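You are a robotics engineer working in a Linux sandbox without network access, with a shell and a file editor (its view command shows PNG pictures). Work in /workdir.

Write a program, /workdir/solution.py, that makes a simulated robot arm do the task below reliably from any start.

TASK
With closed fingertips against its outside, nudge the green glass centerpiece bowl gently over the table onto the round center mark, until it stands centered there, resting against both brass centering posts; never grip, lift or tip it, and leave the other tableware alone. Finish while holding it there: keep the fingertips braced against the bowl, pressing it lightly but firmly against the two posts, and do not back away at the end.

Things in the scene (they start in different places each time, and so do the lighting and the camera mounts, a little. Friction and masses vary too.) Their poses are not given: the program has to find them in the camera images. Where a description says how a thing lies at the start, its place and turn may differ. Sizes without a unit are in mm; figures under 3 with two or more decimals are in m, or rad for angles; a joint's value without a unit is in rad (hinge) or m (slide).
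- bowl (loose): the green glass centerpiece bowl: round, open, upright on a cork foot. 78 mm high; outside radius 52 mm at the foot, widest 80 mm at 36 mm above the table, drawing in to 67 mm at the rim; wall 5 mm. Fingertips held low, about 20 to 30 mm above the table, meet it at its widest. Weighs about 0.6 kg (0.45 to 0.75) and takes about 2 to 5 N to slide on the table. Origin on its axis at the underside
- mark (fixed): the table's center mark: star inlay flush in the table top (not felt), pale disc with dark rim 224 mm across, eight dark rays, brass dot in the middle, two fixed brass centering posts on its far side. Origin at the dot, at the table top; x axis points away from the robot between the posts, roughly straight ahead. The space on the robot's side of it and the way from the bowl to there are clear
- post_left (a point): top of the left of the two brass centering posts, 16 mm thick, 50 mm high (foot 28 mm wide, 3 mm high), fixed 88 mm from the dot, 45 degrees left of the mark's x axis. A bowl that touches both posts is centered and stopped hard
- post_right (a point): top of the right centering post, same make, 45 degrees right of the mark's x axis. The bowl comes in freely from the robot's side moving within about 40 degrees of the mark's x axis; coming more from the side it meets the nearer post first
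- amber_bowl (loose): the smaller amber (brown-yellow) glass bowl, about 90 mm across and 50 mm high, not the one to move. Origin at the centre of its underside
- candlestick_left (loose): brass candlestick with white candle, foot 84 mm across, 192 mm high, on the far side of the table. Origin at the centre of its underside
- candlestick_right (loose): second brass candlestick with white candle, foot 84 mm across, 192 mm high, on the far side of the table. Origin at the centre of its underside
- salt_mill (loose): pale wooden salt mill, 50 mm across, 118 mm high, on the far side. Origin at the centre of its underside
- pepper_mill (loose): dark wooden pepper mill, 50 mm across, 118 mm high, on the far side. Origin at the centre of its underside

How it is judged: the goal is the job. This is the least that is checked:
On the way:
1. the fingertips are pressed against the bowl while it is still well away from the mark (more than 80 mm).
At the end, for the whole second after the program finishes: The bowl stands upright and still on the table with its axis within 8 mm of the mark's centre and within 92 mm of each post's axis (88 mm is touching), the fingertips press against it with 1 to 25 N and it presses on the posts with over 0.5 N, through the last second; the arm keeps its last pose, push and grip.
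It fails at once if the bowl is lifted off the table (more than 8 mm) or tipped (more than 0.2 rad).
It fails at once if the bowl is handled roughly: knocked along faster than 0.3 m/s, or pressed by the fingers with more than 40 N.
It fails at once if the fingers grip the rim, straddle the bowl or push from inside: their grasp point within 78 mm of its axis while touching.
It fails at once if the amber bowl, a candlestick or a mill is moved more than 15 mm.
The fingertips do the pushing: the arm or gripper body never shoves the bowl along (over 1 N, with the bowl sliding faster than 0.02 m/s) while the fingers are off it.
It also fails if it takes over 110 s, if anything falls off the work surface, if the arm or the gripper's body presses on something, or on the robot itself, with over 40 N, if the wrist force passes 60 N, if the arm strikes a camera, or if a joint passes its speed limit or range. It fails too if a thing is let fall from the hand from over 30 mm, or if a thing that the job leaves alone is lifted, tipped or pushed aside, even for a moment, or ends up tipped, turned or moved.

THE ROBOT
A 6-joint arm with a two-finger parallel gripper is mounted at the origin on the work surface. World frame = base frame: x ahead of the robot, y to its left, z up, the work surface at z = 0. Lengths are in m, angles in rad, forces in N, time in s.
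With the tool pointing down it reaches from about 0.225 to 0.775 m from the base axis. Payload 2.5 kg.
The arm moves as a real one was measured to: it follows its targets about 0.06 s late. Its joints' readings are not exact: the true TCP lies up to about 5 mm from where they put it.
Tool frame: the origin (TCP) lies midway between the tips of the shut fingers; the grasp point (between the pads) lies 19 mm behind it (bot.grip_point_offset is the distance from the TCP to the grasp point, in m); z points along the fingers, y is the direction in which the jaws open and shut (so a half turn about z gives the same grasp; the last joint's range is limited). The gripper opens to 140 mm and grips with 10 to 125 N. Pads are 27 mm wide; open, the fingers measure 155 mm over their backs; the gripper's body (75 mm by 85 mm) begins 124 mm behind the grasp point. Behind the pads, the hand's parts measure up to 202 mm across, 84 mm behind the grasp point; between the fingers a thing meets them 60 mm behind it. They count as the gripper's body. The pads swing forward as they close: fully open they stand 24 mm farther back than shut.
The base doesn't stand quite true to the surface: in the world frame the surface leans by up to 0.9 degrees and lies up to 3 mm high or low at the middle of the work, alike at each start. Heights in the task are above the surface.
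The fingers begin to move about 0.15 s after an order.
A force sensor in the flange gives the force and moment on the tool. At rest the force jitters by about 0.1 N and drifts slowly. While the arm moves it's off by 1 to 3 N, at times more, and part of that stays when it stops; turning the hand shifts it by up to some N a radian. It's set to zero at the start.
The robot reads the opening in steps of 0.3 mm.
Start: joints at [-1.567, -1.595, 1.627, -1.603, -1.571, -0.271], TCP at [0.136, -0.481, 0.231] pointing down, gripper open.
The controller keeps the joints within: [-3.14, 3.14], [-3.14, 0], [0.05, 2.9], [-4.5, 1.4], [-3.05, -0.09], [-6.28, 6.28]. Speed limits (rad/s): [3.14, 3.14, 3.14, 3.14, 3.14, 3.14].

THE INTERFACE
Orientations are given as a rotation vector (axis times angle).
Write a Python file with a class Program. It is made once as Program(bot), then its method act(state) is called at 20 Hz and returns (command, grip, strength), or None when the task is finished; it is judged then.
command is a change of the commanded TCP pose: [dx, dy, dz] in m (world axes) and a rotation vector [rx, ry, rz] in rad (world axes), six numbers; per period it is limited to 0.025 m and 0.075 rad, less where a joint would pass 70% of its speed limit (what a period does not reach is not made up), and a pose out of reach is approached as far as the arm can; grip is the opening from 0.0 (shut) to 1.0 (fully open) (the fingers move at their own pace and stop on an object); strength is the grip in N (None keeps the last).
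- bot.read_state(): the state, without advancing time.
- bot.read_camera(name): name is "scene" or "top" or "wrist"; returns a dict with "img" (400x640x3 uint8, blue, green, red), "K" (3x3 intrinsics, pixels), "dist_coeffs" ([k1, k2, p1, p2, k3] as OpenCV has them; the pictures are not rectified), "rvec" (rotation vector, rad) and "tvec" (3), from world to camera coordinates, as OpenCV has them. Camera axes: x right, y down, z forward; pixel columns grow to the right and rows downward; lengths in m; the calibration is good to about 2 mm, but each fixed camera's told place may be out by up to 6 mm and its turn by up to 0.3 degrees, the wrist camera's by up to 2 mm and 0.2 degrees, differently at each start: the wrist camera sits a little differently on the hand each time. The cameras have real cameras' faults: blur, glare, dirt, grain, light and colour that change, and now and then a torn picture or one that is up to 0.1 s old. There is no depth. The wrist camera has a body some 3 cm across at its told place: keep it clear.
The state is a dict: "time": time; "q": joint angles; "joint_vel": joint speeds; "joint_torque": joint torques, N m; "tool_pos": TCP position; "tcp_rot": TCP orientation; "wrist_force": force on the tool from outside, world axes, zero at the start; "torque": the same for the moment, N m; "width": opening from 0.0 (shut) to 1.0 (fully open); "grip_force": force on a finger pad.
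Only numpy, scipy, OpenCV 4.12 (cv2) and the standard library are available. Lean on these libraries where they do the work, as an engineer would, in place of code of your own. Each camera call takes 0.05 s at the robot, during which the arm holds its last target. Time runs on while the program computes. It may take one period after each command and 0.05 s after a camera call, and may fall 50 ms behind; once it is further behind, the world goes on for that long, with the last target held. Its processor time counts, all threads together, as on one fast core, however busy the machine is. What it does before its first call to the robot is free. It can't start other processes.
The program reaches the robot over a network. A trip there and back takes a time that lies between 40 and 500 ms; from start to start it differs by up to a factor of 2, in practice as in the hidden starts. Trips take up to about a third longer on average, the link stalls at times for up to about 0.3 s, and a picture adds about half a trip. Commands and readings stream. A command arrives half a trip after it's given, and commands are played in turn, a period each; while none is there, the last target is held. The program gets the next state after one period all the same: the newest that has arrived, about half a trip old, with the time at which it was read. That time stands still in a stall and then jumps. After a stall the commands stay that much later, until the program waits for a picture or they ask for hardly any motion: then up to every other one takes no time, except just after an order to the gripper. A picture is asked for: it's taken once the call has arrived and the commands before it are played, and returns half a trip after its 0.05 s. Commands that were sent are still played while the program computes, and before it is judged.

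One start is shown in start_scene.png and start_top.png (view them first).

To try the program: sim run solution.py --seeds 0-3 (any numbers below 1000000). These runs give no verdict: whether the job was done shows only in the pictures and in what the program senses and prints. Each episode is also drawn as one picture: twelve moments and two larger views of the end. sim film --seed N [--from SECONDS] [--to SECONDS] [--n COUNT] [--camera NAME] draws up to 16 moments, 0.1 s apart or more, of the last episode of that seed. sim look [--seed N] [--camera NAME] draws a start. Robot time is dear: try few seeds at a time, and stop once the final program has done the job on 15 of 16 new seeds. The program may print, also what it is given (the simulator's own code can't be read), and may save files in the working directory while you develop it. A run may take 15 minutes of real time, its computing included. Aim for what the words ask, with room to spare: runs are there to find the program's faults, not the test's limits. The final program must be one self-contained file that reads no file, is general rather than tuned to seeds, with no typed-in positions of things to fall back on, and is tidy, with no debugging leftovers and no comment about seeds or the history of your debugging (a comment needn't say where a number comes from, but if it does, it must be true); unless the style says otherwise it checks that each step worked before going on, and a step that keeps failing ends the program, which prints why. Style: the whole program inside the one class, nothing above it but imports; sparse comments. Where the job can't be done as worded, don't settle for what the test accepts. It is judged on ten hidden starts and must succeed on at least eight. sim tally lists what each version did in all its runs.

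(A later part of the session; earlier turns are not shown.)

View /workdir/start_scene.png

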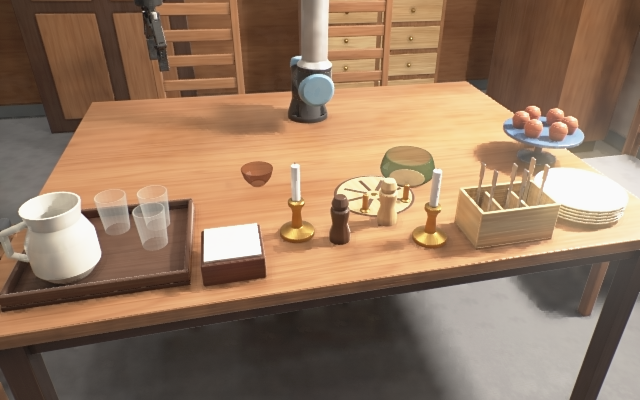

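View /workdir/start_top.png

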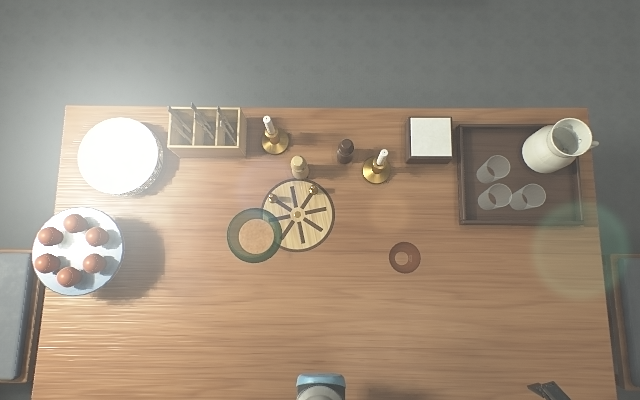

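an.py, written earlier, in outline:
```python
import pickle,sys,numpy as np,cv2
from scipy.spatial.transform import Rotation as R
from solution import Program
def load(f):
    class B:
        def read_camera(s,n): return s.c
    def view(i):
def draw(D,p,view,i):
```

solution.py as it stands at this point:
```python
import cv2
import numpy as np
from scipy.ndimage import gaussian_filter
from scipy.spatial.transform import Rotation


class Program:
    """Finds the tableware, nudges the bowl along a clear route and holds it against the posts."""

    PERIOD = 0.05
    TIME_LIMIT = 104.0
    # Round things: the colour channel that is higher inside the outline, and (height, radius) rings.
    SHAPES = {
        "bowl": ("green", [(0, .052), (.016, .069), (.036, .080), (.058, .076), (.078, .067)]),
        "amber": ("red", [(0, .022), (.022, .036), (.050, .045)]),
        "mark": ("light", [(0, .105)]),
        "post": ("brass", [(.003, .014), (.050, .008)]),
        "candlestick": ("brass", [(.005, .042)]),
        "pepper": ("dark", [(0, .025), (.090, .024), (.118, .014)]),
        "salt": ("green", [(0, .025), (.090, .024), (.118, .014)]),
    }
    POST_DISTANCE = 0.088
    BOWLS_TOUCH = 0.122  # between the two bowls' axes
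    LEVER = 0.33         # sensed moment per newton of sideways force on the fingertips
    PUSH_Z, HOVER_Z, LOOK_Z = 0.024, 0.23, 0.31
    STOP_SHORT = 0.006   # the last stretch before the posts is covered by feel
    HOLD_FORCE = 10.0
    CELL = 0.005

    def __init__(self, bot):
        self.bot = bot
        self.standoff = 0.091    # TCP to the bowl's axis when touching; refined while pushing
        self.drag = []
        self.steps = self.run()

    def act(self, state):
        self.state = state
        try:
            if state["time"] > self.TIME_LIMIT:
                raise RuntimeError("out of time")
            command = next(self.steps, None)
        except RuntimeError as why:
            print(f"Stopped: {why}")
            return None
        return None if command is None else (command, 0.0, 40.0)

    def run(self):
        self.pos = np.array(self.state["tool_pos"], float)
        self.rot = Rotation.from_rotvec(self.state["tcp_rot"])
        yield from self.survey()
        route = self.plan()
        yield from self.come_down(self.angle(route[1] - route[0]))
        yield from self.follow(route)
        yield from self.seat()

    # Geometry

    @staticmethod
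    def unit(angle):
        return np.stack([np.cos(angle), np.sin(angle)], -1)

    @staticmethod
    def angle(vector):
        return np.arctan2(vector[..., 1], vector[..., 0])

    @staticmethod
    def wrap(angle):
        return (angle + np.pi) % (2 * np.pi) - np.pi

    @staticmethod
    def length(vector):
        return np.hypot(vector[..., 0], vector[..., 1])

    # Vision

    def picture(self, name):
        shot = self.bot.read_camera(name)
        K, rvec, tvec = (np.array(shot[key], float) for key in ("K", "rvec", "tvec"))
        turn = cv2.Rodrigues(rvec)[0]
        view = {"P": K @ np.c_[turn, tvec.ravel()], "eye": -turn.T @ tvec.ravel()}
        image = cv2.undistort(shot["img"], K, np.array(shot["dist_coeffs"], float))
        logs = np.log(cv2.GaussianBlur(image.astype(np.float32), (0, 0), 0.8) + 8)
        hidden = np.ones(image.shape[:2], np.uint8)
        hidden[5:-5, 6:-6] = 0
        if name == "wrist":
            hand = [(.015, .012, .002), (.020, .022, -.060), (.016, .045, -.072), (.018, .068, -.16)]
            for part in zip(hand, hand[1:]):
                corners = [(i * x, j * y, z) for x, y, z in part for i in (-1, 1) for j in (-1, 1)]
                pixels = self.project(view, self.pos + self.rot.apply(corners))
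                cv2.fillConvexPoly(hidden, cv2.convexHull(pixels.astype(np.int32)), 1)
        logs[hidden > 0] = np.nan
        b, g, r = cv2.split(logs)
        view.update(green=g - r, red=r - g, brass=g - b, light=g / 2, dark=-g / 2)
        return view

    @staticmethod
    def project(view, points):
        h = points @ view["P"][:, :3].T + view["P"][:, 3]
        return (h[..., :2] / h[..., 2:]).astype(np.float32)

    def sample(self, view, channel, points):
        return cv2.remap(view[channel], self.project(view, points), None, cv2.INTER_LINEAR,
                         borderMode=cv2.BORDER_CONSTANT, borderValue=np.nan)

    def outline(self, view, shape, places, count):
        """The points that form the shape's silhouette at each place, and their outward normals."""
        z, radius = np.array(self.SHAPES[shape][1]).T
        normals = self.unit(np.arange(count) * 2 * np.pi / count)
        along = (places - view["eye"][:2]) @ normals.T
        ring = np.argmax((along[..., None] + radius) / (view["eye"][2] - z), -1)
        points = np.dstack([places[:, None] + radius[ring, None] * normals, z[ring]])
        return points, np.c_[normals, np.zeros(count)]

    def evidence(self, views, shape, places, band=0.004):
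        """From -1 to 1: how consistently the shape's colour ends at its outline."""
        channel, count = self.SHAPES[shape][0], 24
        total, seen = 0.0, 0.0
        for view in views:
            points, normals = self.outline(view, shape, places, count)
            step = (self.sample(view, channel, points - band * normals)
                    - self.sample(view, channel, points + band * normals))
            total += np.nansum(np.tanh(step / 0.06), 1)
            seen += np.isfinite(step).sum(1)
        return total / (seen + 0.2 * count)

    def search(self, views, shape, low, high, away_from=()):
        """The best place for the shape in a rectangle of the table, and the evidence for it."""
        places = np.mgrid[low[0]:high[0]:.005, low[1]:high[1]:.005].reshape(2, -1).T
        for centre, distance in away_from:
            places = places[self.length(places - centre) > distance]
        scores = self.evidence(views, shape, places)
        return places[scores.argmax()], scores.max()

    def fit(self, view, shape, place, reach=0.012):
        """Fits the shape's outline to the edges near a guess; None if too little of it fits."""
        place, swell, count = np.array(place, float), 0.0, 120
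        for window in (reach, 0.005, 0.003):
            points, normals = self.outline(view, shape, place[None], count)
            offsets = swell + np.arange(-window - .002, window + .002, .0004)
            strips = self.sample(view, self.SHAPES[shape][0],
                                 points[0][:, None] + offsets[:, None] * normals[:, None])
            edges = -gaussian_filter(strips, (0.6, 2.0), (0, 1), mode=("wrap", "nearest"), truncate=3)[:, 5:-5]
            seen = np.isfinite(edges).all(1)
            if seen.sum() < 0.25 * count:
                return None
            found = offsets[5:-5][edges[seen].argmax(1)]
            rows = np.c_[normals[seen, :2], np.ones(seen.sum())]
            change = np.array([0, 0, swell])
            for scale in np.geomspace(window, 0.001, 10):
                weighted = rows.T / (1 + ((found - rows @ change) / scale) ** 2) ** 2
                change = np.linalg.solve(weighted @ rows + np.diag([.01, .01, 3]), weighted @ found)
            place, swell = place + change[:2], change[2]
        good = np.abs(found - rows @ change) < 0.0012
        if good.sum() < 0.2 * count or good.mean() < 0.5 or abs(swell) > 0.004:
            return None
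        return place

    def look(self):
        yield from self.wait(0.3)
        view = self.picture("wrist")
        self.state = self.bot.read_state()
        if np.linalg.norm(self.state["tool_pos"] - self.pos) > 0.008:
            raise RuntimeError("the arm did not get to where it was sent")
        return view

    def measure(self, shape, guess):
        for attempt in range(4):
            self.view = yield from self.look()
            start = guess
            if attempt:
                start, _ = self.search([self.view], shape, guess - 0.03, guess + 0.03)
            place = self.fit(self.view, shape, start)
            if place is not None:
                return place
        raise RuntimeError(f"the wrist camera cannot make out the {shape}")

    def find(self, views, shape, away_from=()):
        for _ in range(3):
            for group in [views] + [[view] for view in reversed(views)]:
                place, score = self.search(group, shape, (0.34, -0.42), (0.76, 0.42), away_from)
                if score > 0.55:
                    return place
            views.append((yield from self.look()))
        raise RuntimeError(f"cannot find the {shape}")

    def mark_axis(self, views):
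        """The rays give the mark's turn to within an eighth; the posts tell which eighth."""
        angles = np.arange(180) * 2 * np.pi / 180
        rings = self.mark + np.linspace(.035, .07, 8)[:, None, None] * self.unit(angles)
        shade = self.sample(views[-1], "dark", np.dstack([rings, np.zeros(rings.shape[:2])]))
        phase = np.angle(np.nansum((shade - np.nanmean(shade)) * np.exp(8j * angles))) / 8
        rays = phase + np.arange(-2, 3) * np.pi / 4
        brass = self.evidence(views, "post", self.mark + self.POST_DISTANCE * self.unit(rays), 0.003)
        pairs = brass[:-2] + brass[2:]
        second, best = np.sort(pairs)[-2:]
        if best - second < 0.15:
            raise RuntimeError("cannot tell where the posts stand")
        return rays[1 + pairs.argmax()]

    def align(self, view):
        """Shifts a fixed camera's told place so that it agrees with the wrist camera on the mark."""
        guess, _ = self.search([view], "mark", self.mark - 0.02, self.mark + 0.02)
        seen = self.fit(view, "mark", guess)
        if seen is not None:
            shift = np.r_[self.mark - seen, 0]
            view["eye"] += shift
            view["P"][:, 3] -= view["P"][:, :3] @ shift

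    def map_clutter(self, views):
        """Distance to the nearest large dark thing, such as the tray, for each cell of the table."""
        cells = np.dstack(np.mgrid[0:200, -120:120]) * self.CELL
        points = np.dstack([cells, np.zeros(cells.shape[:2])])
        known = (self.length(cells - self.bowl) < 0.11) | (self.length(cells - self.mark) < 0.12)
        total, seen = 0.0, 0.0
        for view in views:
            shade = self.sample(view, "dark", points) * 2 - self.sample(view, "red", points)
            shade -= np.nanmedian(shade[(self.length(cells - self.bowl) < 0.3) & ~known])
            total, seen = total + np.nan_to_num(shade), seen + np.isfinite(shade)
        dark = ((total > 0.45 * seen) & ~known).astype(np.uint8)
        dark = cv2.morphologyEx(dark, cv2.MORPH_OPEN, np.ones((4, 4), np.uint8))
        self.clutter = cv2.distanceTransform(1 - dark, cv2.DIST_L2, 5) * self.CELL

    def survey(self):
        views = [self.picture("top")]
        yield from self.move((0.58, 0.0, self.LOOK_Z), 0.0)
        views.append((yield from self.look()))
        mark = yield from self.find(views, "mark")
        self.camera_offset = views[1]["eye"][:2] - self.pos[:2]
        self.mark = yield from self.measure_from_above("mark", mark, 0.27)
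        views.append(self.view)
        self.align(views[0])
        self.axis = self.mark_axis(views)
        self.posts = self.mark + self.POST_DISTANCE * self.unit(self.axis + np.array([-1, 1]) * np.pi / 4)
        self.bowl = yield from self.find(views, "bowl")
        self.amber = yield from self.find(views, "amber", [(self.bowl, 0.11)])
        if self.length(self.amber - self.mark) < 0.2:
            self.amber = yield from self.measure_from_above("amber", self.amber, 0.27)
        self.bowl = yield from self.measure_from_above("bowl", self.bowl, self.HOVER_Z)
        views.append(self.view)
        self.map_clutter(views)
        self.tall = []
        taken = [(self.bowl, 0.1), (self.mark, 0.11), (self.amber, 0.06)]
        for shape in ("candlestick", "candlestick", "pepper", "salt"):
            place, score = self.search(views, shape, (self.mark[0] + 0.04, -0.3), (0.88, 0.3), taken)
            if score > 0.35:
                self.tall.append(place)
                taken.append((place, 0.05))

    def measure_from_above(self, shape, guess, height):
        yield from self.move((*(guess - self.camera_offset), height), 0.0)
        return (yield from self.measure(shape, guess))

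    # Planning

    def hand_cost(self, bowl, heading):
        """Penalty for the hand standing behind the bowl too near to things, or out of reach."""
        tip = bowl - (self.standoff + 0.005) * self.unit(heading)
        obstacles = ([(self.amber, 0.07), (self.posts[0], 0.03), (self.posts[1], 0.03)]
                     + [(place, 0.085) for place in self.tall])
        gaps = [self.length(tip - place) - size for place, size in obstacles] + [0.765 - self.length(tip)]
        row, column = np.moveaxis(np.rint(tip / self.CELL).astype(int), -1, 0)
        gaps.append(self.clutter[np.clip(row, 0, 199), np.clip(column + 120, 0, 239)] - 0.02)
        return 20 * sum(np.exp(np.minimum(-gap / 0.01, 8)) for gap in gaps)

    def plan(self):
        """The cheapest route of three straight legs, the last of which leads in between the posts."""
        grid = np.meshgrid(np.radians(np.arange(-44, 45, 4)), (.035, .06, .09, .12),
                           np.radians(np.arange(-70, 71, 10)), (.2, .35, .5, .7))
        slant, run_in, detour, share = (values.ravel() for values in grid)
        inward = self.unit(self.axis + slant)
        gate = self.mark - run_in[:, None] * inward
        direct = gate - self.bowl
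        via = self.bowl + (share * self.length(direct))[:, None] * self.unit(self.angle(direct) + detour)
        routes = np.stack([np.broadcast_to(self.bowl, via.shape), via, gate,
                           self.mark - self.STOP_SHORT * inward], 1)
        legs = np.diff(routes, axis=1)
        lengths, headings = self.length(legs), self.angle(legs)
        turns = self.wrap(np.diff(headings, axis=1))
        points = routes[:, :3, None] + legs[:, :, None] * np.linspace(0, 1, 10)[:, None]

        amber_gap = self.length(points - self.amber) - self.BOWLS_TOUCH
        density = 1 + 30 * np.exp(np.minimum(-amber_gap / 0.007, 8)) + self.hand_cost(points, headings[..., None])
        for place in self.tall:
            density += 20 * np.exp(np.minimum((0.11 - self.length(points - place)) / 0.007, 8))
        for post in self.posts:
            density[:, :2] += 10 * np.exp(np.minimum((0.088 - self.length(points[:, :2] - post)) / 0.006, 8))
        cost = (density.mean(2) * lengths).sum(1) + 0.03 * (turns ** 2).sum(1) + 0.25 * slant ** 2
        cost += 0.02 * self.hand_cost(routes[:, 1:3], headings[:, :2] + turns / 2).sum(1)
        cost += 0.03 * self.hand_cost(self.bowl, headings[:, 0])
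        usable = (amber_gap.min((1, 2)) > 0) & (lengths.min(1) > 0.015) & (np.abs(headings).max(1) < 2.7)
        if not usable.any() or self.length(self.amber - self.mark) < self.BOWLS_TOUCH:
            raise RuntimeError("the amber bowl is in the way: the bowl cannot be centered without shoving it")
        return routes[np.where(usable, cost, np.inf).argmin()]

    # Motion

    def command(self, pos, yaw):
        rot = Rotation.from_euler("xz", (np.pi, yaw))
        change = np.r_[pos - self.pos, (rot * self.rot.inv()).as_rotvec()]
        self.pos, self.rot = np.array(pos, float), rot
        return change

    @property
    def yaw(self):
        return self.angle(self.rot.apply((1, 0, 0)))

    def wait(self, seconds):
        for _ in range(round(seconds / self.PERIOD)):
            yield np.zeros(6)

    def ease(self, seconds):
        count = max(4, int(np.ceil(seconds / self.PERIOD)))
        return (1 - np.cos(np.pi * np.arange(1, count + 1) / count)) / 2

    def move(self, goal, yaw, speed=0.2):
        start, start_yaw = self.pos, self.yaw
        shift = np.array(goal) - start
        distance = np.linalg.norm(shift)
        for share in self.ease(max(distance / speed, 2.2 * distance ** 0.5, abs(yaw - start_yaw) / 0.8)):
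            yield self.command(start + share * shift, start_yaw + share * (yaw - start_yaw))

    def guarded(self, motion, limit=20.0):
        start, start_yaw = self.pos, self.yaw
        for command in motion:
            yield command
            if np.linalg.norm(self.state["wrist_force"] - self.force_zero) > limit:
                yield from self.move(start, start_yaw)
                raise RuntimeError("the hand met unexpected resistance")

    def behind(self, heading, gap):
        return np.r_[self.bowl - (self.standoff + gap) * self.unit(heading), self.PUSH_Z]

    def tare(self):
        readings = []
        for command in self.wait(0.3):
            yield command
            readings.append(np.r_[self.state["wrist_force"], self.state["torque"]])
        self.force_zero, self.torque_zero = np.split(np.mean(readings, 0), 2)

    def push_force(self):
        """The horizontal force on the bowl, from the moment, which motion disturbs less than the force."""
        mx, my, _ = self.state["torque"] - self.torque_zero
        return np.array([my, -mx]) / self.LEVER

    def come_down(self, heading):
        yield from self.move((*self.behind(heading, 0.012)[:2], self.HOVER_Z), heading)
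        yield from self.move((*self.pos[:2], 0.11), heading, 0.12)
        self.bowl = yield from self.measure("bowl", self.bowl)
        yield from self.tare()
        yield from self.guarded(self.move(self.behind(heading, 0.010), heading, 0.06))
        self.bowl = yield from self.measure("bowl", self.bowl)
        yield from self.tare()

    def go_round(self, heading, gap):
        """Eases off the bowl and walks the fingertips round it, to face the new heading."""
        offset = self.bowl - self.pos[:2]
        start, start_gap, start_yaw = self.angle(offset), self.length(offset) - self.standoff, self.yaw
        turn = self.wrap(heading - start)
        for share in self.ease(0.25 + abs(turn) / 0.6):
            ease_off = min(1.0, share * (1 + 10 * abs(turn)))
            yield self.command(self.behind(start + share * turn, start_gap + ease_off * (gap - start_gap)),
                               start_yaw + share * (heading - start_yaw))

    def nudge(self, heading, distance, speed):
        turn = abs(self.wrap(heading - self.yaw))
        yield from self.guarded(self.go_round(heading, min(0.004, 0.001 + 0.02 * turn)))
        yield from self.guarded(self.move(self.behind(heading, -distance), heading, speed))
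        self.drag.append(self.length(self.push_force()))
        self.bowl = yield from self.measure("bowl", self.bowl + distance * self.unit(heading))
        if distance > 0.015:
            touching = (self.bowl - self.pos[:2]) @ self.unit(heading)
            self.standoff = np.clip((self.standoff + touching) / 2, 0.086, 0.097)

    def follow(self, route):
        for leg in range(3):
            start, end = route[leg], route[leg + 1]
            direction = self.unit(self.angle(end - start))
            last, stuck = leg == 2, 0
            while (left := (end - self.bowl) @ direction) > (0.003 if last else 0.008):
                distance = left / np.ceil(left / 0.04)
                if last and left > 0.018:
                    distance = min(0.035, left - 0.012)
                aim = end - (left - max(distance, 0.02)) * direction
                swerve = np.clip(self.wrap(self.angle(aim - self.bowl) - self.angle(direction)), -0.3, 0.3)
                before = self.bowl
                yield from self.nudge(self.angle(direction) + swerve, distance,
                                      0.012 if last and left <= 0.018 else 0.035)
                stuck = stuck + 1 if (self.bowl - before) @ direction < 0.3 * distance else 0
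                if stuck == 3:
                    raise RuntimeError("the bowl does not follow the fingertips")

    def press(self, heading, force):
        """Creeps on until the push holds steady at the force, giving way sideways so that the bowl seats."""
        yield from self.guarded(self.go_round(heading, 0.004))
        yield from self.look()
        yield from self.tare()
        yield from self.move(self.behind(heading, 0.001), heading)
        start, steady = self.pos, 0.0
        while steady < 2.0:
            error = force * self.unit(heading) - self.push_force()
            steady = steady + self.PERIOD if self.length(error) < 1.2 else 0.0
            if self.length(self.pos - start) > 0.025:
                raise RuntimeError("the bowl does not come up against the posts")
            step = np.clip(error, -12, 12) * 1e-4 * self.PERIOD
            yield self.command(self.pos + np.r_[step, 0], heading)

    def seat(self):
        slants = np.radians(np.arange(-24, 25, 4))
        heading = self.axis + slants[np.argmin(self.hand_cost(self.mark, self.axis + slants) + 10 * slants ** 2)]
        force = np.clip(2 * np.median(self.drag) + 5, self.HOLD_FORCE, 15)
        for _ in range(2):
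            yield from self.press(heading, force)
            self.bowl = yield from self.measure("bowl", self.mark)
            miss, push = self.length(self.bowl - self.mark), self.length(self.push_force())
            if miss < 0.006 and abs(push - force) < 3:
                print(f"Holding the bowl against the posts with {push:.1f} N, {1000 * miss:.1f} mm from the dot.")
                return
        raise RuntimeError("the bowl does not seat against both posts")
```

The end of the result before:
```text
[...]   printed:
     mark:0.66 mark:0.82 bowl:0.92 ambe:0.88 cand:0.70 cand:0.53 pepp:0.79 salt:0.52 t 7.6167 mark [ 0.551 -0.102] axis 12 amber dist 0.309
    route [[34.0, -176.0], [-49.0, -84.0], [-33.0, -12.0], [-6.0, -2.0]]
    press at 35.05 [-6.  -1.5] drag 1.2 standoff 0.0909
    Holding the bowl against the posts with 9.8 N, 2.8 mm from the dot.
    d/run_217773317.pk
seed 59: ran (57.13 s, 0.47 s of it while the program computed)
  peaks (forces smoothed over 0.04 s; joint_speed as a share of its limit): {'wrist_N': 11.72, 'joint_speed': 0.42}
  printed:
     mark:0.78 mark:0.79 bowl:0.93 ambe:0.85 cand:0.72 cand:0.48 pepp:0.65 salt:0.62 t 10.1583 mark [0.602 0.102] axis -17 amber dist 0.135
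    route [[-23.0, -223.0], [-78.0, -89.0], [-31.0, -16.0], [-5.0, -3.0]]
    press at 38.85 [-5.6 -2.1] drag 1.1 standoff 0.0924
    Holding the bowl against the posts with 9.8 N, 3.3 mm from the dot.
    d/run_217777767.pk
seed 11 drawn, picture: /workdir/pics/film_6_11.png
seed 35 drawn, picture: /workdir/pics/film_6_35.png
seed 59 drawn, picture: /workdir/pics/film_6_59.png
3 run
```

```bash
cd /workdir; python3 an.py d/run_217777767.pk 12;  python3 an.py d/run_217773317.pk 12; python3 an.py d/run_217785008.pk 12
```

View /workdir/m.png

```text
4 9.7 rel mark [ -23.2 -223.3] innov [-1.2 -1.4] tool [65.5 23.3]
5 14.1 rel mark [ -23.  -224.5] innov [ 0.2 -1.2] tool [101.8  -0.3]
6 16.6 rel mark [ -23.3 -222.6] innov [-0.3  1.8] tool [102.8   0.4]
7 19.0 rel mark [ -36.  -187.2] innov [1.1 2. ] tool [92.4  1.8]
8 21.3 rel mark [ -52.9 -154.9] innov [-1.8  0. ] tool [92.5 -1.6]
9 23.6 rel mark [ -62.2 -120. ] innov [2.5 1.6] tool [92.8  2.9]
10 26.0 rel mark [-80.  -89.6] innov [-2.  -0.6] tool [92.8 -2.1]
11 29.8 rel mark [-63.9 -65.1] innov [-0.9  0.5] tool [92.5 -1. ]
12 31.8 rel mark [-47.8 -40.4] innov [-0.7  0.5] tool [92.5 -0.9]
13 33.7 rel mark [-31.7 -15.7] innov [-0.6  0.3] tool [92.5 -0.7]
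14 36.2 rel mark [-16.3  -8.1] innov [-0.3  0.1] tool [92.3 -0.2]
15 38.4 rel mark [-5.6 -2.1] innov [-0.2  0.6] tool [92.5 -0.6]
17 55.3 rel mark [3.2 1. ] innov [3.2 1. ] tool [93.2 -2. ]
38.41 [-72.06 -67.23] [-72.29 -67.8 ] [1.4 3.1] 0.7 [0.8 0.8]
39.42 [-91.   -46.68] [-79.63 -63.87] [-1.   1.5] -0.3 [0.1 0.1]
40.46 [-92.83 -42.79] [-92.84 -42.79] [-0. -0.] -0.2 [-0.  0.]
41.08 [-89.91 -41.49] [-92.56 -42.66] [0.3 0.2] 0.2 [0.1 0.1]
41.66 [-89.42 -41.27] [-89.86 -41.48] [1.2 0.8] 0.3 [1.1 0.5]
42.28 [-88.93 -41.06] [-89.39 -41.26] [1.5 0.4] 0.3 [1.1 0.6]
42.87 [-88.45 -40.85] [-88.89 -41.04] [1.8 0.2] 0.4 [1.2 0.5]
43.48 [-87.98 -40.64] [-88.43 -40.82] [ 2.3 -0.3] 0.7 [1.1 0.6]
44.08 [-87.5  -40.43] [-87.94 -40.61] [ 1.9 -0.2] 0.7 [1.2 0.5]
44.68 [-87.02 -40.22] [-87.47 -40.42] [ 1.5 -0.6] 0.9 [1.2 0.5]
45.26 [-86.54 -40.01] [-87.01 -40.21] [ 1.7 -0.1] 0.7 [1.2 0.5]
45.88 [-86.07 -39.8 ] [-86.51 -39.98] [1.8 0.3] 0.4 [1.2 0.5]
46.45 [-85.59 -39.59] [-86.06 -39.78] [ 1.8 -0.1] 0.6 [1.2 0.5]
47.08 [-85.12 -39.37] [-85.57 -39.55] [1.7 0.4] 0.3 [1.2 0.5]
47.65 [-84.64 -39.16] [-85.1  -39.35] [1.5 0.8] 0.5 [1.2 0.5]
48.25 [-84.17 -38.95] [-84.66 -39.15] [2.1 0.3] 0.2 [1.2 0.5]
48.83 [-83.69 -38.74] [-84.18 -38.94] [2.  0.4] 0.6 [1.2 0.5]
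49.48 [-83.21 -38.52] [-83.68 -38.71] [1.8 0.5] 0.2 [1.2 0.5]
50.05 [-82.75 -38.32] [-83.3  -38.54] [2.3 1. ] 0.8 [2.  0.9]
50.67 [-82.38 -38.15] [-83.01 -38.42] [4.  2.1] 1.6 [3.7 1.8]
51.26 [-82.11 -38.05] [-82.83 -38.37] [5.9 2.9] 2.8 [5.3 2.6]
51.88 [-81.92 -37.98] [-82.7  -38.33] [7.1 3.6] 3.7 [6.6 3.2]
52.48 [-81.8  -37.95] [-82.61 -38.32] [8.2 3.6] 4.7 [7.5 3.7]
53.06 [-81.72 -37.93] [-82.56 -38.31] [8.7 3.7] 5.1 [8.1 3.9]
53.68 [-81.66 -37.93] [-82.53 -38.31] [9.2 4.1] 5.4 [8.4 4.1]
54.27 [-81.63 -37.93] [-82.5  -38.32] [9.3 4.3] 5.7 [8.6 4.1]
54.86 [-81.6  -37.93] [-82.48 -38.33] [9.4 4.2] 5.7 [8.8 4.2]
3 7.2 rel mark [  34.1 -175.8] innov [-0.1  2.5] tool [66.6 19.4]
4 12.1 rel mark [  38.9 -176.8] innov [ 4.7 -1.1] tool [99.   2.8]
5 14.5 rel mark [  38.4 -175. ] innov [-0.5  1.9] tool [102.7   0.9]
6 17.1 rel mark [  15.5 -153.9] innov [0.8 0.3] tool [90.6  0.8]
7 19.1 rel mark [  -5.3 -129.2] innov [1.2 1.8] tool [91.2  2.1]
8 21.2 rel mark [ -26.6 -106.7] innov [1.3 0.7] tool [90.5  1.4]
9 23.2 rel mark [-48.  -83.1] innov [1.2 0.9] tool [90.6  1.6]
10 26.9 rel mark [-44.9 -46.7] innov [-4.   0.7] tool [90.6 -4. ]
11 29.3 rel mark [-30.5 -12.2] innov [ 2.5 -0.2] tool [91.3  2.4]
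12 32.1 rel mark [-17.  -4.] innov [-0.1  2.4] tool [91.8 -2.3]
13 34.7 rel mark [-6.  -1.5] innov [ 0.  -0.3] tool [90.9  0.3]
15 52.9 rel mark [2.2 1.8] innov [2.2 1.8] tool [90.  -1.2]
34.72 [-97.27  -3.34] [-97.17  -3.46] [ 1.6 -0.4] 0.5 [ 1.3 -0.1]
35.68 [-101.09   -0.27] [-101.09   -0.34] [ 0.2 -0.3] -0.5 [ 0.  -0.1]
36.64 [-97.99  -0.27] [-101.02   -0.26] [0.2 0.2] 0.0 [ 0. -0.]
37.24 [-97.4   -0.26] [-97.72  -0.26] [ 1.  -1.2] 0.4 [ 0.3 -0.1]
37.84 [-96.86  -0.25] [-97.3   -0.24] [ 1.7 -1.3] 0.4 [ 1.5 -0.2]
38.44 [-96.35  -0.24] [-96.78  -0.24] [ 2.5 -1.6] 0.3 [ 1.5 -0.3]
39.03 [-95.84  -0.23] [-96.28  -0.23] [ 2.5 -1.2] 0.9 [ 1.5 -0.2]
39.63 [-95.33  -0.21] [-95.77  -0.21] [ 2.  -1.4] -0.1 [ 1.5 -0.3]
40.23 [-94.82  -0.2 ] [-95.26  -0.2 ] [ 1.9 -1.2] 0.3 [ 1.4 -0.3]
40.83 [-94.3   -0.18] [-94.74  -0.17] [ 1.6 -1.4] 0.2 [ 1.4 -0.3]
41.43 [-93.78  -0.16] [-94.23  -0.16] [ 1.8 -1.4] 0.2 [ 1.4 -0.2]
42.04 [-93.27  -0.15] [-93.71  -0.14] [ 2.1 -2. ] 0.2 [ 1.4 -0.3]
42.63 [-92.75  -0.13] [-93.21  -0.11] [ 1.8 -1.6] 0.4 [ 1.4 -0.3]
43.25 [-92.24  -0.11] [-92.69  -0.09] [ 1.9 -1.4] 0.7 [ 1.6 -0.3]
43.84 [-91.75  -0.09] [-92.23  -0.07] [ 2.1 -1.3] 1.2 [ 1.9 -0.3]
44.42 [-91.26  -0.07] [-91.77  -0.06] [ 1.9 -1.5] 1.5 [ 1.9 -0.3]
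45.02 [-90.77  -0.06] [-91.28  -0.04] [ 2.1 -1.1] 1.3 [ 1.8 -0.3]
45.6 [-90.28  -0.04] [-90.8   -0.02] [ 1.7 -1.1] 1.0 [ 1.8 -0.3]
46.24 [-89.79  -0.02] [-90.29  -0.  ] [ 2.  -1.2] 1.5 [ 1.9 -0.3]
46.8 [-89.31  -0.01] [-89.83   0.02] [ 2.2 -1.1] 1.9 [ 1.9 -0.3]
47.44 [-88.82   0.01] [-89.32   0.04] [ 2.6 -1.5] 1.2 [ 2.2 -0.3]
48.04 [-88.41   0.03] [-89.05   0.03] [ 4.  -1.6] 2.3 [ 4.  -0.3]
48.64 [-88.1    0.05] [-88.86   0.  ] [ 6.2 -1.9] 2.9 [ 5.7 -0.3]
49.24 [-87.89   0.07] [-88.73  -0.02] [ 7.5 -1.7] 4.1 [ 7.1 -0.3]
49.83 [-87.75   0.08] [-88.64  -0.03] [ 8.  -1.6] 4.4 [ 8.  -0.2]
50.44 [-87.65   0.1 ] [-88.59  -0.03] [ 8.5 -1.6] 5.0 [ 8.7 -0.2]
51.01 [-87.59   0.11] [-88.56  -0.03] [ 9.  -1.4] 5.2 [ 9.2 -0.2]
51.64 [-87.55   0.11] [-88.52  -0.04] [ 9.1 -1.6] 5.4 [ 9.5 -0.1]
52.25 [-87.52   0.12] [-88.51  -0.04] [ 9.6 -1.8] 5.6 [ 9.6 -0.1]
52.84 [-87.51   0.12] [-88.5   -0.04] [ 9.7 -1.6] 6.1 [ 9.7 -0.1]
4 10.3 rel mark [-147.3  278.1] innov [ 2.1 -0. ] tool [68.8 21.9]
5 13.8 rel mark [-146.8  282.5] innov [0.5 4.4] tool [99.2 -2.3]
6 16.4 rel mark [-146.2  282.6] innov [0.6 0.1] tool [101.2  -0.6]
7 19.1 rel mark [-131.   248.9] innov [2.8 1. ] tool [91. -3.]
8 21.5 rel mark [-116.8  215.3] innov [2.  1.2] tool [90.6 -2.3]
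9 23.7 rel mark [-102.1  181.9] innov [1.8 1.1] tool [90.4 -2.1]
10 25.9 rel mark [-87.3 148.2] innov [1.6 1. ] tool [90.1 -1.8]
11 28.2 rel mark [-72.7 114. ] innov [1.1 0.7] tool [90.1 -1.2]
12 30.5 rel mark [-56.9  78.6] innov [1.1 0.6] tool [90.1 -1.3]
13 32.8 rel mark [-42.1  42.7] innov [0.1 0. ] tool [90.2 -0.1]
14 35.8 rel mark [-19.5  14.4] innov [-2.  -3.3] tool [91.2  3.7]
15 39.1 rel mark [-3.5  5.1] innov [1.2 1. ] tool [91.1 -1.5]
17 56.4 rel mark [3.2 3.7] innov [3.2 3.7] tool [89.5  0.8]
39.1 [-80.75  53.89] [-80.94  54.29] [ 2.4 -0.3] 0.5 [ 1.  -0.7]
40.27 [-95.65  28.41] [-83.59  52.16] [-0.2 -0.8] -0.6 [-0.1 -0.1]
40.89 [-98.33  11.69] [-97.49  19.32] [0.7 0.4] 1.4 [0.  0.1]
42.06 [-95.78  11.51] [-98.34  11.71] [-0.2 -0. ] 0.2 [0. 0.]
42.71 [-94.79  11.44] [-95.22  11.48] [ 0.6 -0.8] 0.4 [ 0. -0.]
43.3 [-94.2  11.4] [-94.72  11.44] [ 1.2 -0.2] 0.3 [ 0.6 -0. ]
43.89 [-93.67  11.36] [-94.23  11.41] [ 1.7 -0.5] 0.7 [ 1.2 -0. ]
44.51 [-93.15  11.32] [-93.7   11.37] [2.1 0.1] 0.6 [ 1.2 -0. ]
45.1 [-92.63  11.28] [-93.22  11.33] [ 1.5 -0.1] 0.2 [ 1.3 -0. ]
45.7 [-92.11  11.24] [-92.67  11.27] [1.8 0.4] -0.5 [1.2 0. ]
46.3 [-91.58  11.2 ] [-92.13  11.24] [1.9 0.5] -0.5 [ 1.2 -0. ]
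46.89 [-91.06  11.15] [-91.61  11.19] [1.8 0.4] -0.2 [ 1.2 -0. ]
47.47 [-90.53  11.11] [-91.09  11.16] [1.9 0.4] 0.6 [ 1.2 -0. ]
48.11 [-90.01  11.07] [-90.55  11.12] [1.7 0.1] 0.3 [ 1.2 -0. ]
48.71 [-89.48  11.03] [-90.03  11.07] [ 1.9 -0.3] 0.4 [ 1.2 -0. ]
49.31 [-88.96  10.99] [-89.52  11.03] [ 1.7 -1. ] 0.9 [1.2 0. ]
49.89 [-88.43  10.94] [-89.03  10.98] [ 2.6 -0.7] 0.7 [1.6 0. ]
50.5 [-87.94  10.9 ] [-88.52  10.92] [ 2.5 -0.5] 0.6 [1.8 0.2]
51.08 [-87.45  10.84] [-88.07  10.88] [ 2.8 -0.3] 0.3 [1.7 0.1]
51.69 [-86.98  10.79] [-87.65  10.83] [4.1 0. ] 1.0 [2.8 0.1]
52.31 [-86.62  10.75] [-87.39  10.81] [ 6.1 -0.6] 2.6 [ 5.1 -0.2]
52.91 [-86.38  10.73] [-87.23  10.79] [ 7.6 -1. ] 3.6 [ 7.  -0.5]
53.51 [-86.25  10.73] [-87.13  10.79] [ 9.3 -1.1] 5.1 [ 8.2 -0.7]
54.08 [-86.16  10.73] [-87.1   10.79] [10.  -0.9] 5.5 [ 8.9 -0.7]
54.67 [-86.12  10.74] [-87.04  10.79] [10.6 -1. ] 5.8 [ 9.6 -0.8]
55.31 [-86.1   10.74] [-87.03  10.8 ] [10.7 -1.3] 5.8 [ 9.7 -0.8]
55.89 [-86.09  10.75] [-87.03  10.8 ] [10.5 -1.4] 6.0 [ 9.9 -0.7]
```

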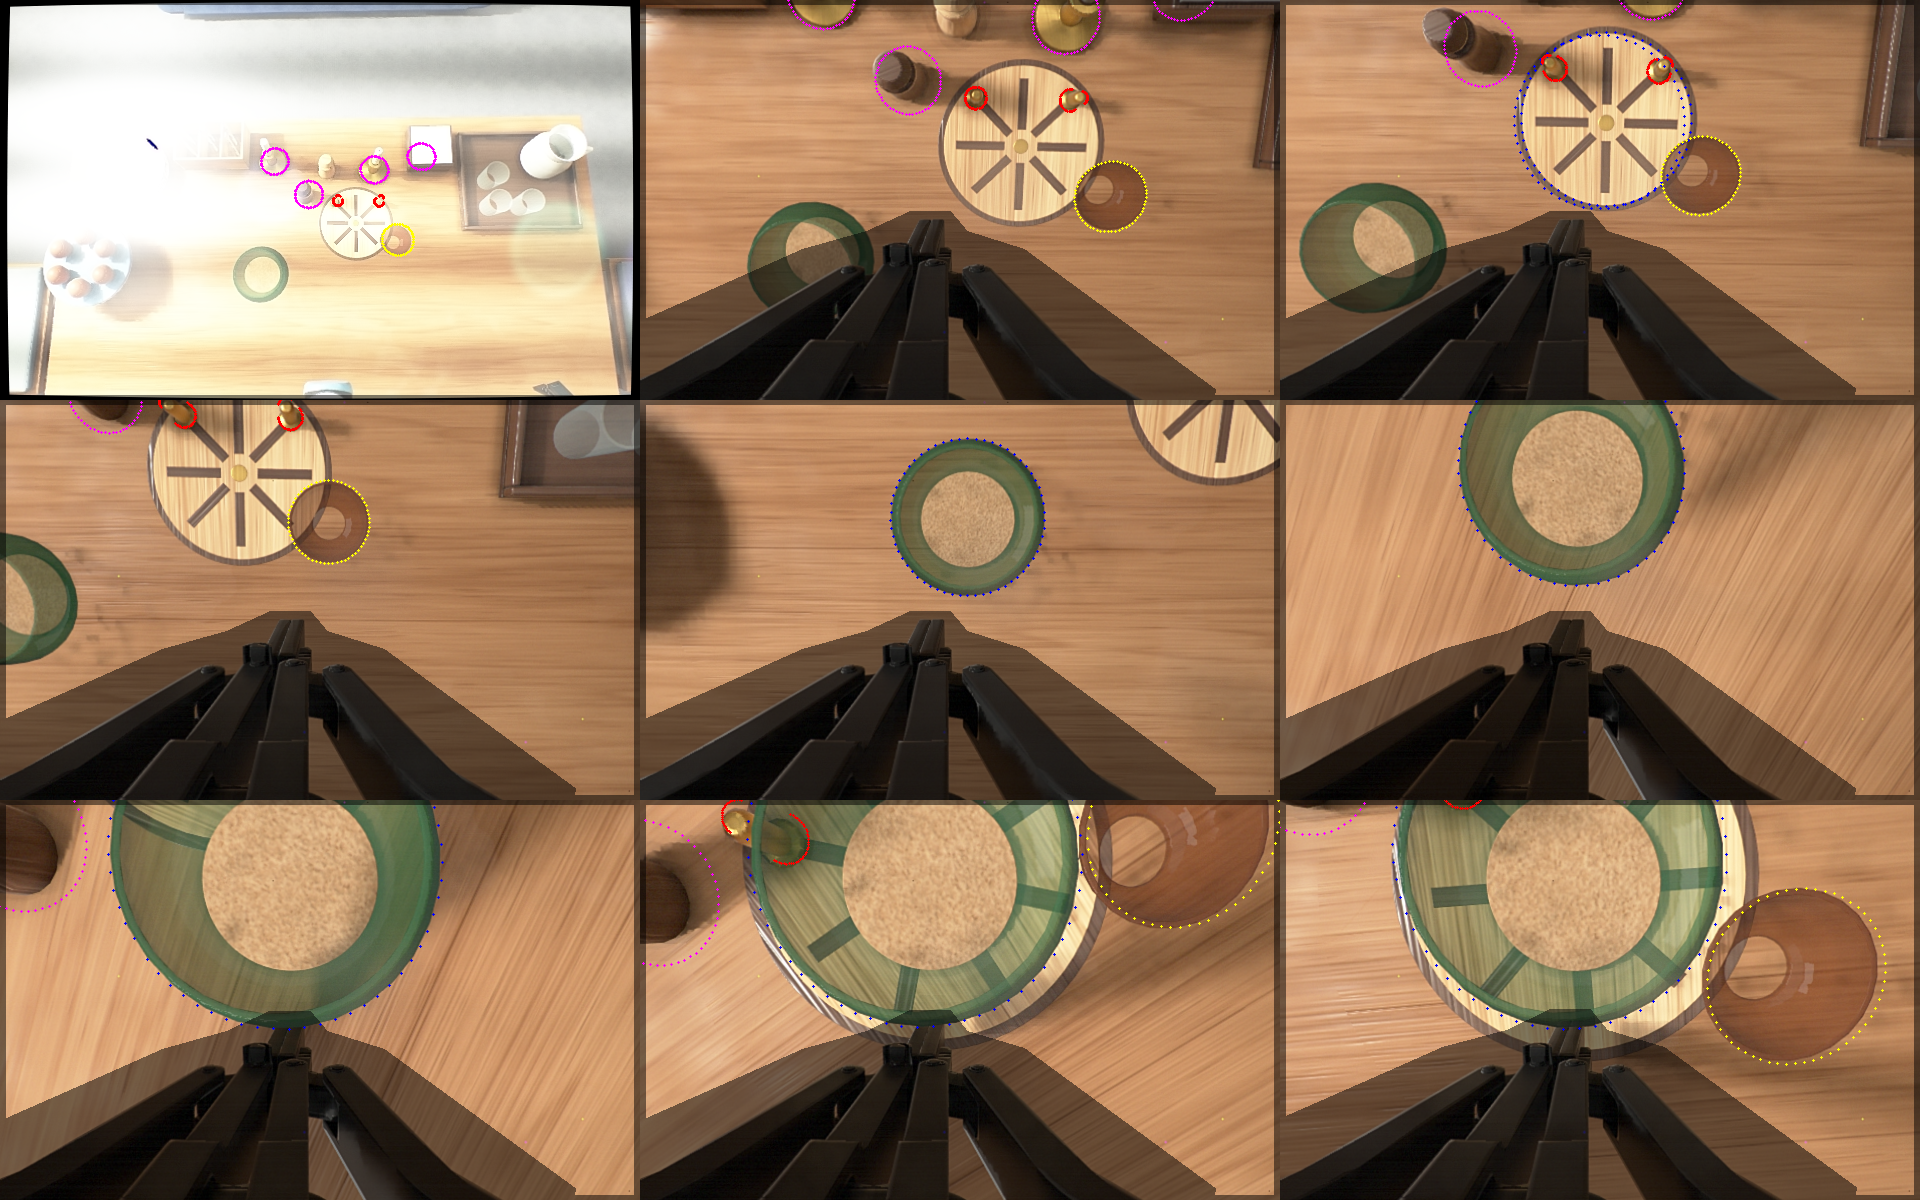

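```bash
cd /workdir; cat > cal.py <<'E'
import glob,numpy as np,cv2
src=open('solution.py').read().replace("            return None\n        return place","            return None\n        self.sw=swell; self.gd=(good.sum(),good.mean()); return place")
ns={}; exec(src,ns); import an; an.Program=ns['Program']
ims=[]
for f in sorted(glob.glob('d/run*')):
    D,p,view=an.load(f); n=len(D['shots'])
    F=[e for e in D['ev'] if e[0]=='fit' and e[1]=='bowl' and e[4] is not None]
    V={e[2]:view(e[2]) for e in F}
    print(f)
    for r in (.076,.0745,.073):
        p.SHAPES['bowl'][1][3]=(.058,r); o=[]
        for e in F: q=p.fit(V[e[2]],'bowl',e[4]); o.append(p.sw*1e3 if q is not None else np.nan)
        m=p.fit(V[F[-1][2]],'mark',D['mark'])
        print(r,np.round(o,1),'final',((q-D['mark'])*1e3).round(1),None if m is None else (((q-m)*1e3).round(1),round(p.sw*1e3,1),p.gd))
    for i in (1,2,3):
        for sh in ('mark','amber'):
            q=p.fit(view(i),sh,D[sh])
            if q is not None: print('  ',i,sh,((q-D[sh])*1e3).round(1),round(p.sw*1e3,2),p.gd)
    if 'clutter' in D:
        im=cv2.resize(np.clip(D['clutter']*4000,0,255).astype('u1')[::-1,::-1],None,fx=2.5,fy=2.5); im=cv2.cvtColor(im,8)
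        px=lambda q:(int((119-q[1]/.005)*2.5),int((199-q[0]/.005)*2.5))
        cv2.polylines(im,[np.array([px(q) for q in D['route']])],0,(0,160,0),2)
        for l in D['log']:
            if l[1][2]<.03: cv2.circle(im,px(l[1]),1,(0,0,255))
        ims.append(im)
cv2.imwrite('m.png',np.hstack(ims))
E
python3 cal.py
```

View /workdir/m.png

```text
d/run_216359032.pk
0.076 [-1.1 -1.4 -0.7 -1.  -1.  -1.1 -1.1 -1.2 -1.2 -1.2 -1.1 -1.1 -1.2] final [0.2 1.2] (array([ 0.1, -0.9]), np.float64(-0.9), (np.int64(44), np.float64(0.8979591836734694)))
0.0745 [-0.9 -0.5 -0.4 -0.4 -0.5 -0.5 -0.5 -0.6 -0.7 -0.6 -0.6 -0.6 -0.6] final [-0.4  0.6] (array([-0.5, -1.5]), np.float64(-0.9), (np.int64(44), np.float64(0.8979591836734694)))
0.073 [-0.9 -0.3 -0.4 -0.3 -0.3 -0.3 -0.4 -0.3 -0.5 -0.5 -0.4 -0.4 -0.5] final [-0.1  0.6] (array([-0.2, -1.5]), np.float64(-0.9), (np.int64(44), np.float64(0.8979591836734694)))
   1 mark [ 0.4 -0.1] -0.84 (np.int64(91), np.float64(1.0))
   1 amber [1.2 1.3] -1.59 (np.int64(83), np.float64(0.6916666666666667))
   2 mark [0.1 0. ] -0.79 (np.int64(120), np.float64(1.0))
   2 amber [1.4 0.7] -1.11 (np.int64(86), np.float64(0.7166666666666667))
   3 mark [-0.5  0.1] -0.27 (np.int64(37), np.float64(1.0))
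d/run_216401988.pk
0.076 [-1.6 -2.  -1.4 -1.5 -1.6 -1.5 -1.5 -1.5 -1.4 -1.4 -1.4 -1.3 -1.3 -1.1 -1.2 -1. ] final [2.2 2.5] (array([3.4, 1.4]), np.float64(-0.7), (np.int64(47), np.float64(0.9591836734693877)))
0.0745 [-1.5 -1.1 -0.8 -1.  -0.9 -1.  -0.8 -0.8 -0.9 -0.9 -0.8 -0.8 -0.7 -0.7 -0.6 -0.6] final [1.6 1.8] (array([2.8, 0.7]), np.float64(-0.7), (np.int64(47), np.float64(0.9591836734693877)))
0.073 [-1.5 -0.8 -0.7 -0.6 -0.7 -0.7 -0.6 -0.6 -0.6 -0.7 -0.5 -0.7 -0.4 -0.6 -0.4 -0.5] final [1.8 1.9] (array([3. , 0.7]), np.float64(-0.7), (np.int64(47), np.float64(0.9591836734693877)))
   1 mark [-1.  -0.5] -0.76 (np.int64(112), np.float64(0.9333333333333333))
   1 amber [-1.9 -1.6] -0.88 (np.int64(74), np.float64(0.9367088607594937))
   2 mark [-0.1 -0. ] -0.57 (np.int64(114), np.float64(0.95))
   2 amber [-1.3 -1.2] -0.34 (np.int64(54), np.float64(0.9642857142857143))
   3 mark [ 2.2 -0. ] -0.08 (np.int64(55), np.float64(1.0))
   3 amber [-0. -0.] -0.83 (np.int64(120), np.float64(1.0))
d/run_217773317.pk
0.076 [-1.9 -2.2 -1.5 -1.8 -1.7 -1.7 -1.6 -1.7 -1.8 -1.7 -1.6 -1.5] final [2.2 1.9] (array([1.9, 0.4]), np.float64(-1.2), (np.int64(41), np.float64(0.82)))
0.0745 [-1.7 -1.4 -1.  -1.2 -1.2 -1.1 -1.1 -1.3 -1.2 -1.3 -1.1 -1.2] final [1.6 1.3] (array([ 1.3, -0.1]), np.float64(-1.2), (np.int64(41), np.float64(0.82)))
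0.073 [-1.7 -1.  -0.7 -1.  -0.9 -0.9 -0.8 -1.2 -1.  -1.2  1.9 -1. ] final [1.9 1.3] (array([ 1.6, -0.1]), np.float64(-1.2), (np.int64(41), np.float64(0.82)))
   1 mark [ 1.2 -0.2] -0.58 (np.int64(85), np.float64(1.0))
   2 mark [-0.1 -0.1] -0.9 (np.int64(120), np.float64(1.0))
   2 amber [ 3.1 -1.1] -1.01 (np.int64(120), np.float64(1.0))
   3 mark [-1.4 -0.3] -1.16 (np.int64(101), np.float64(0.9805825242718447))
d/run_217777767.pk
0.076 [-1.5 -1.9 -1.3 -1.5 -1.3 -1.4 -1.2 -1.2 -1.2 -1.2 -1.1 -1.1 -1. ] final [3.2 1. ] (array([ 3.5, -0.4]), np.float64(-0.7), (np.int64(43), np.float64(0.86)))
0.0745 [-1.4 -1.1 -0.8 -0.8 -0.8 -0.8 -0.7 -0.8 -0.7 -0.8 -0.6 -0.5 -0.5] final [2.7 0.6] (array([ 3. , -0.8]), np.float64(-0.7), (np.int64(43), np.float64(0.86)))
0.073 [-1.4 -0.8 -0.7 -0.6 -0.6 -0.5 -0.5 -0.6 -0.5 -0.5 -0.5 -0.4 -0.5] final [2.8 0.5] (array([ 3.2, -0.9]), np.float64(-0.7), (np.int64(43), np.float64(0.86)))
   1 mark [-0.9 -0.5] -0.8 (np.int64(94), np.float64(0.9894736842105263))
   1 amber [-1.5 -1.2] -0.73 (np.int64(58), np.float64(1.0))
   2 mark [-0.  -0.1] -0.77 (np.int64(115), np.float64(0.9583333333333334))
   2 amber [-0.9 -0.4] -0.71 (np.int64(58), np.float64(1.0))
   3 mark [ 1.5 -0.1] -0.41 (np.int64(63), np.float64(1.0))
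   3 amber [0. 0.] -0.91 (np.int64(120), np.float64(1.0))
d/run_217785008.pk
0.076 [-1.2 -1.  -0.3 -0.5 -0.6 -0.7 -0.8 -0.9 -1.  -1.  -1.3 -1.2 -1.7] final [3.2 3.7] (array([2.6, 0.7]), np.float64(-1.1), (np.int64(38), np.float64(0.76)))
0.0745 [-1.1 -0.2  0.1  0.1 -0.1 -0.1 -0.2 -0.3 -0.4 -0.4 -0.7 -0.8 -1.1] final [2.4 3.2] (array([1.8, 0.3]), np.float64(-1.1), (np.int64(38), np.float64(0.76)))
0.073 [-1.1 -0.1  0.1  0.1  0.  -0.1 -0.1 -0.3 -0.3 -0.3 -0.4 -0.8 -0.9] final [2.7 3.1] (array([2.1, 0.1]), np.float64(-1.1), (np.int64(38), np.float64(0.76)))
   1 mark [ 0.8 -0.3] -0.7 (np.int64(119), np.float64(0.9916666666666667))
   1 amber [ 1.7 -0.2] -0.85 (np.int64(120), np.float64(1.0))
   2 mark [-0.  0.] -1.11 (np.int64(118), np.float64(0.9833333333333333))
   2 amber [1.1 0.2] -0.93 (np.int64(120), np.float64(1.0))
   3 mark [-1.3 -0.3] -1.47 (np.int64(81), np.float64(0.9529411764705882))
   3 amber [-0. -0.] -1.21 (np.int64(120), np.float64(1.0))
```

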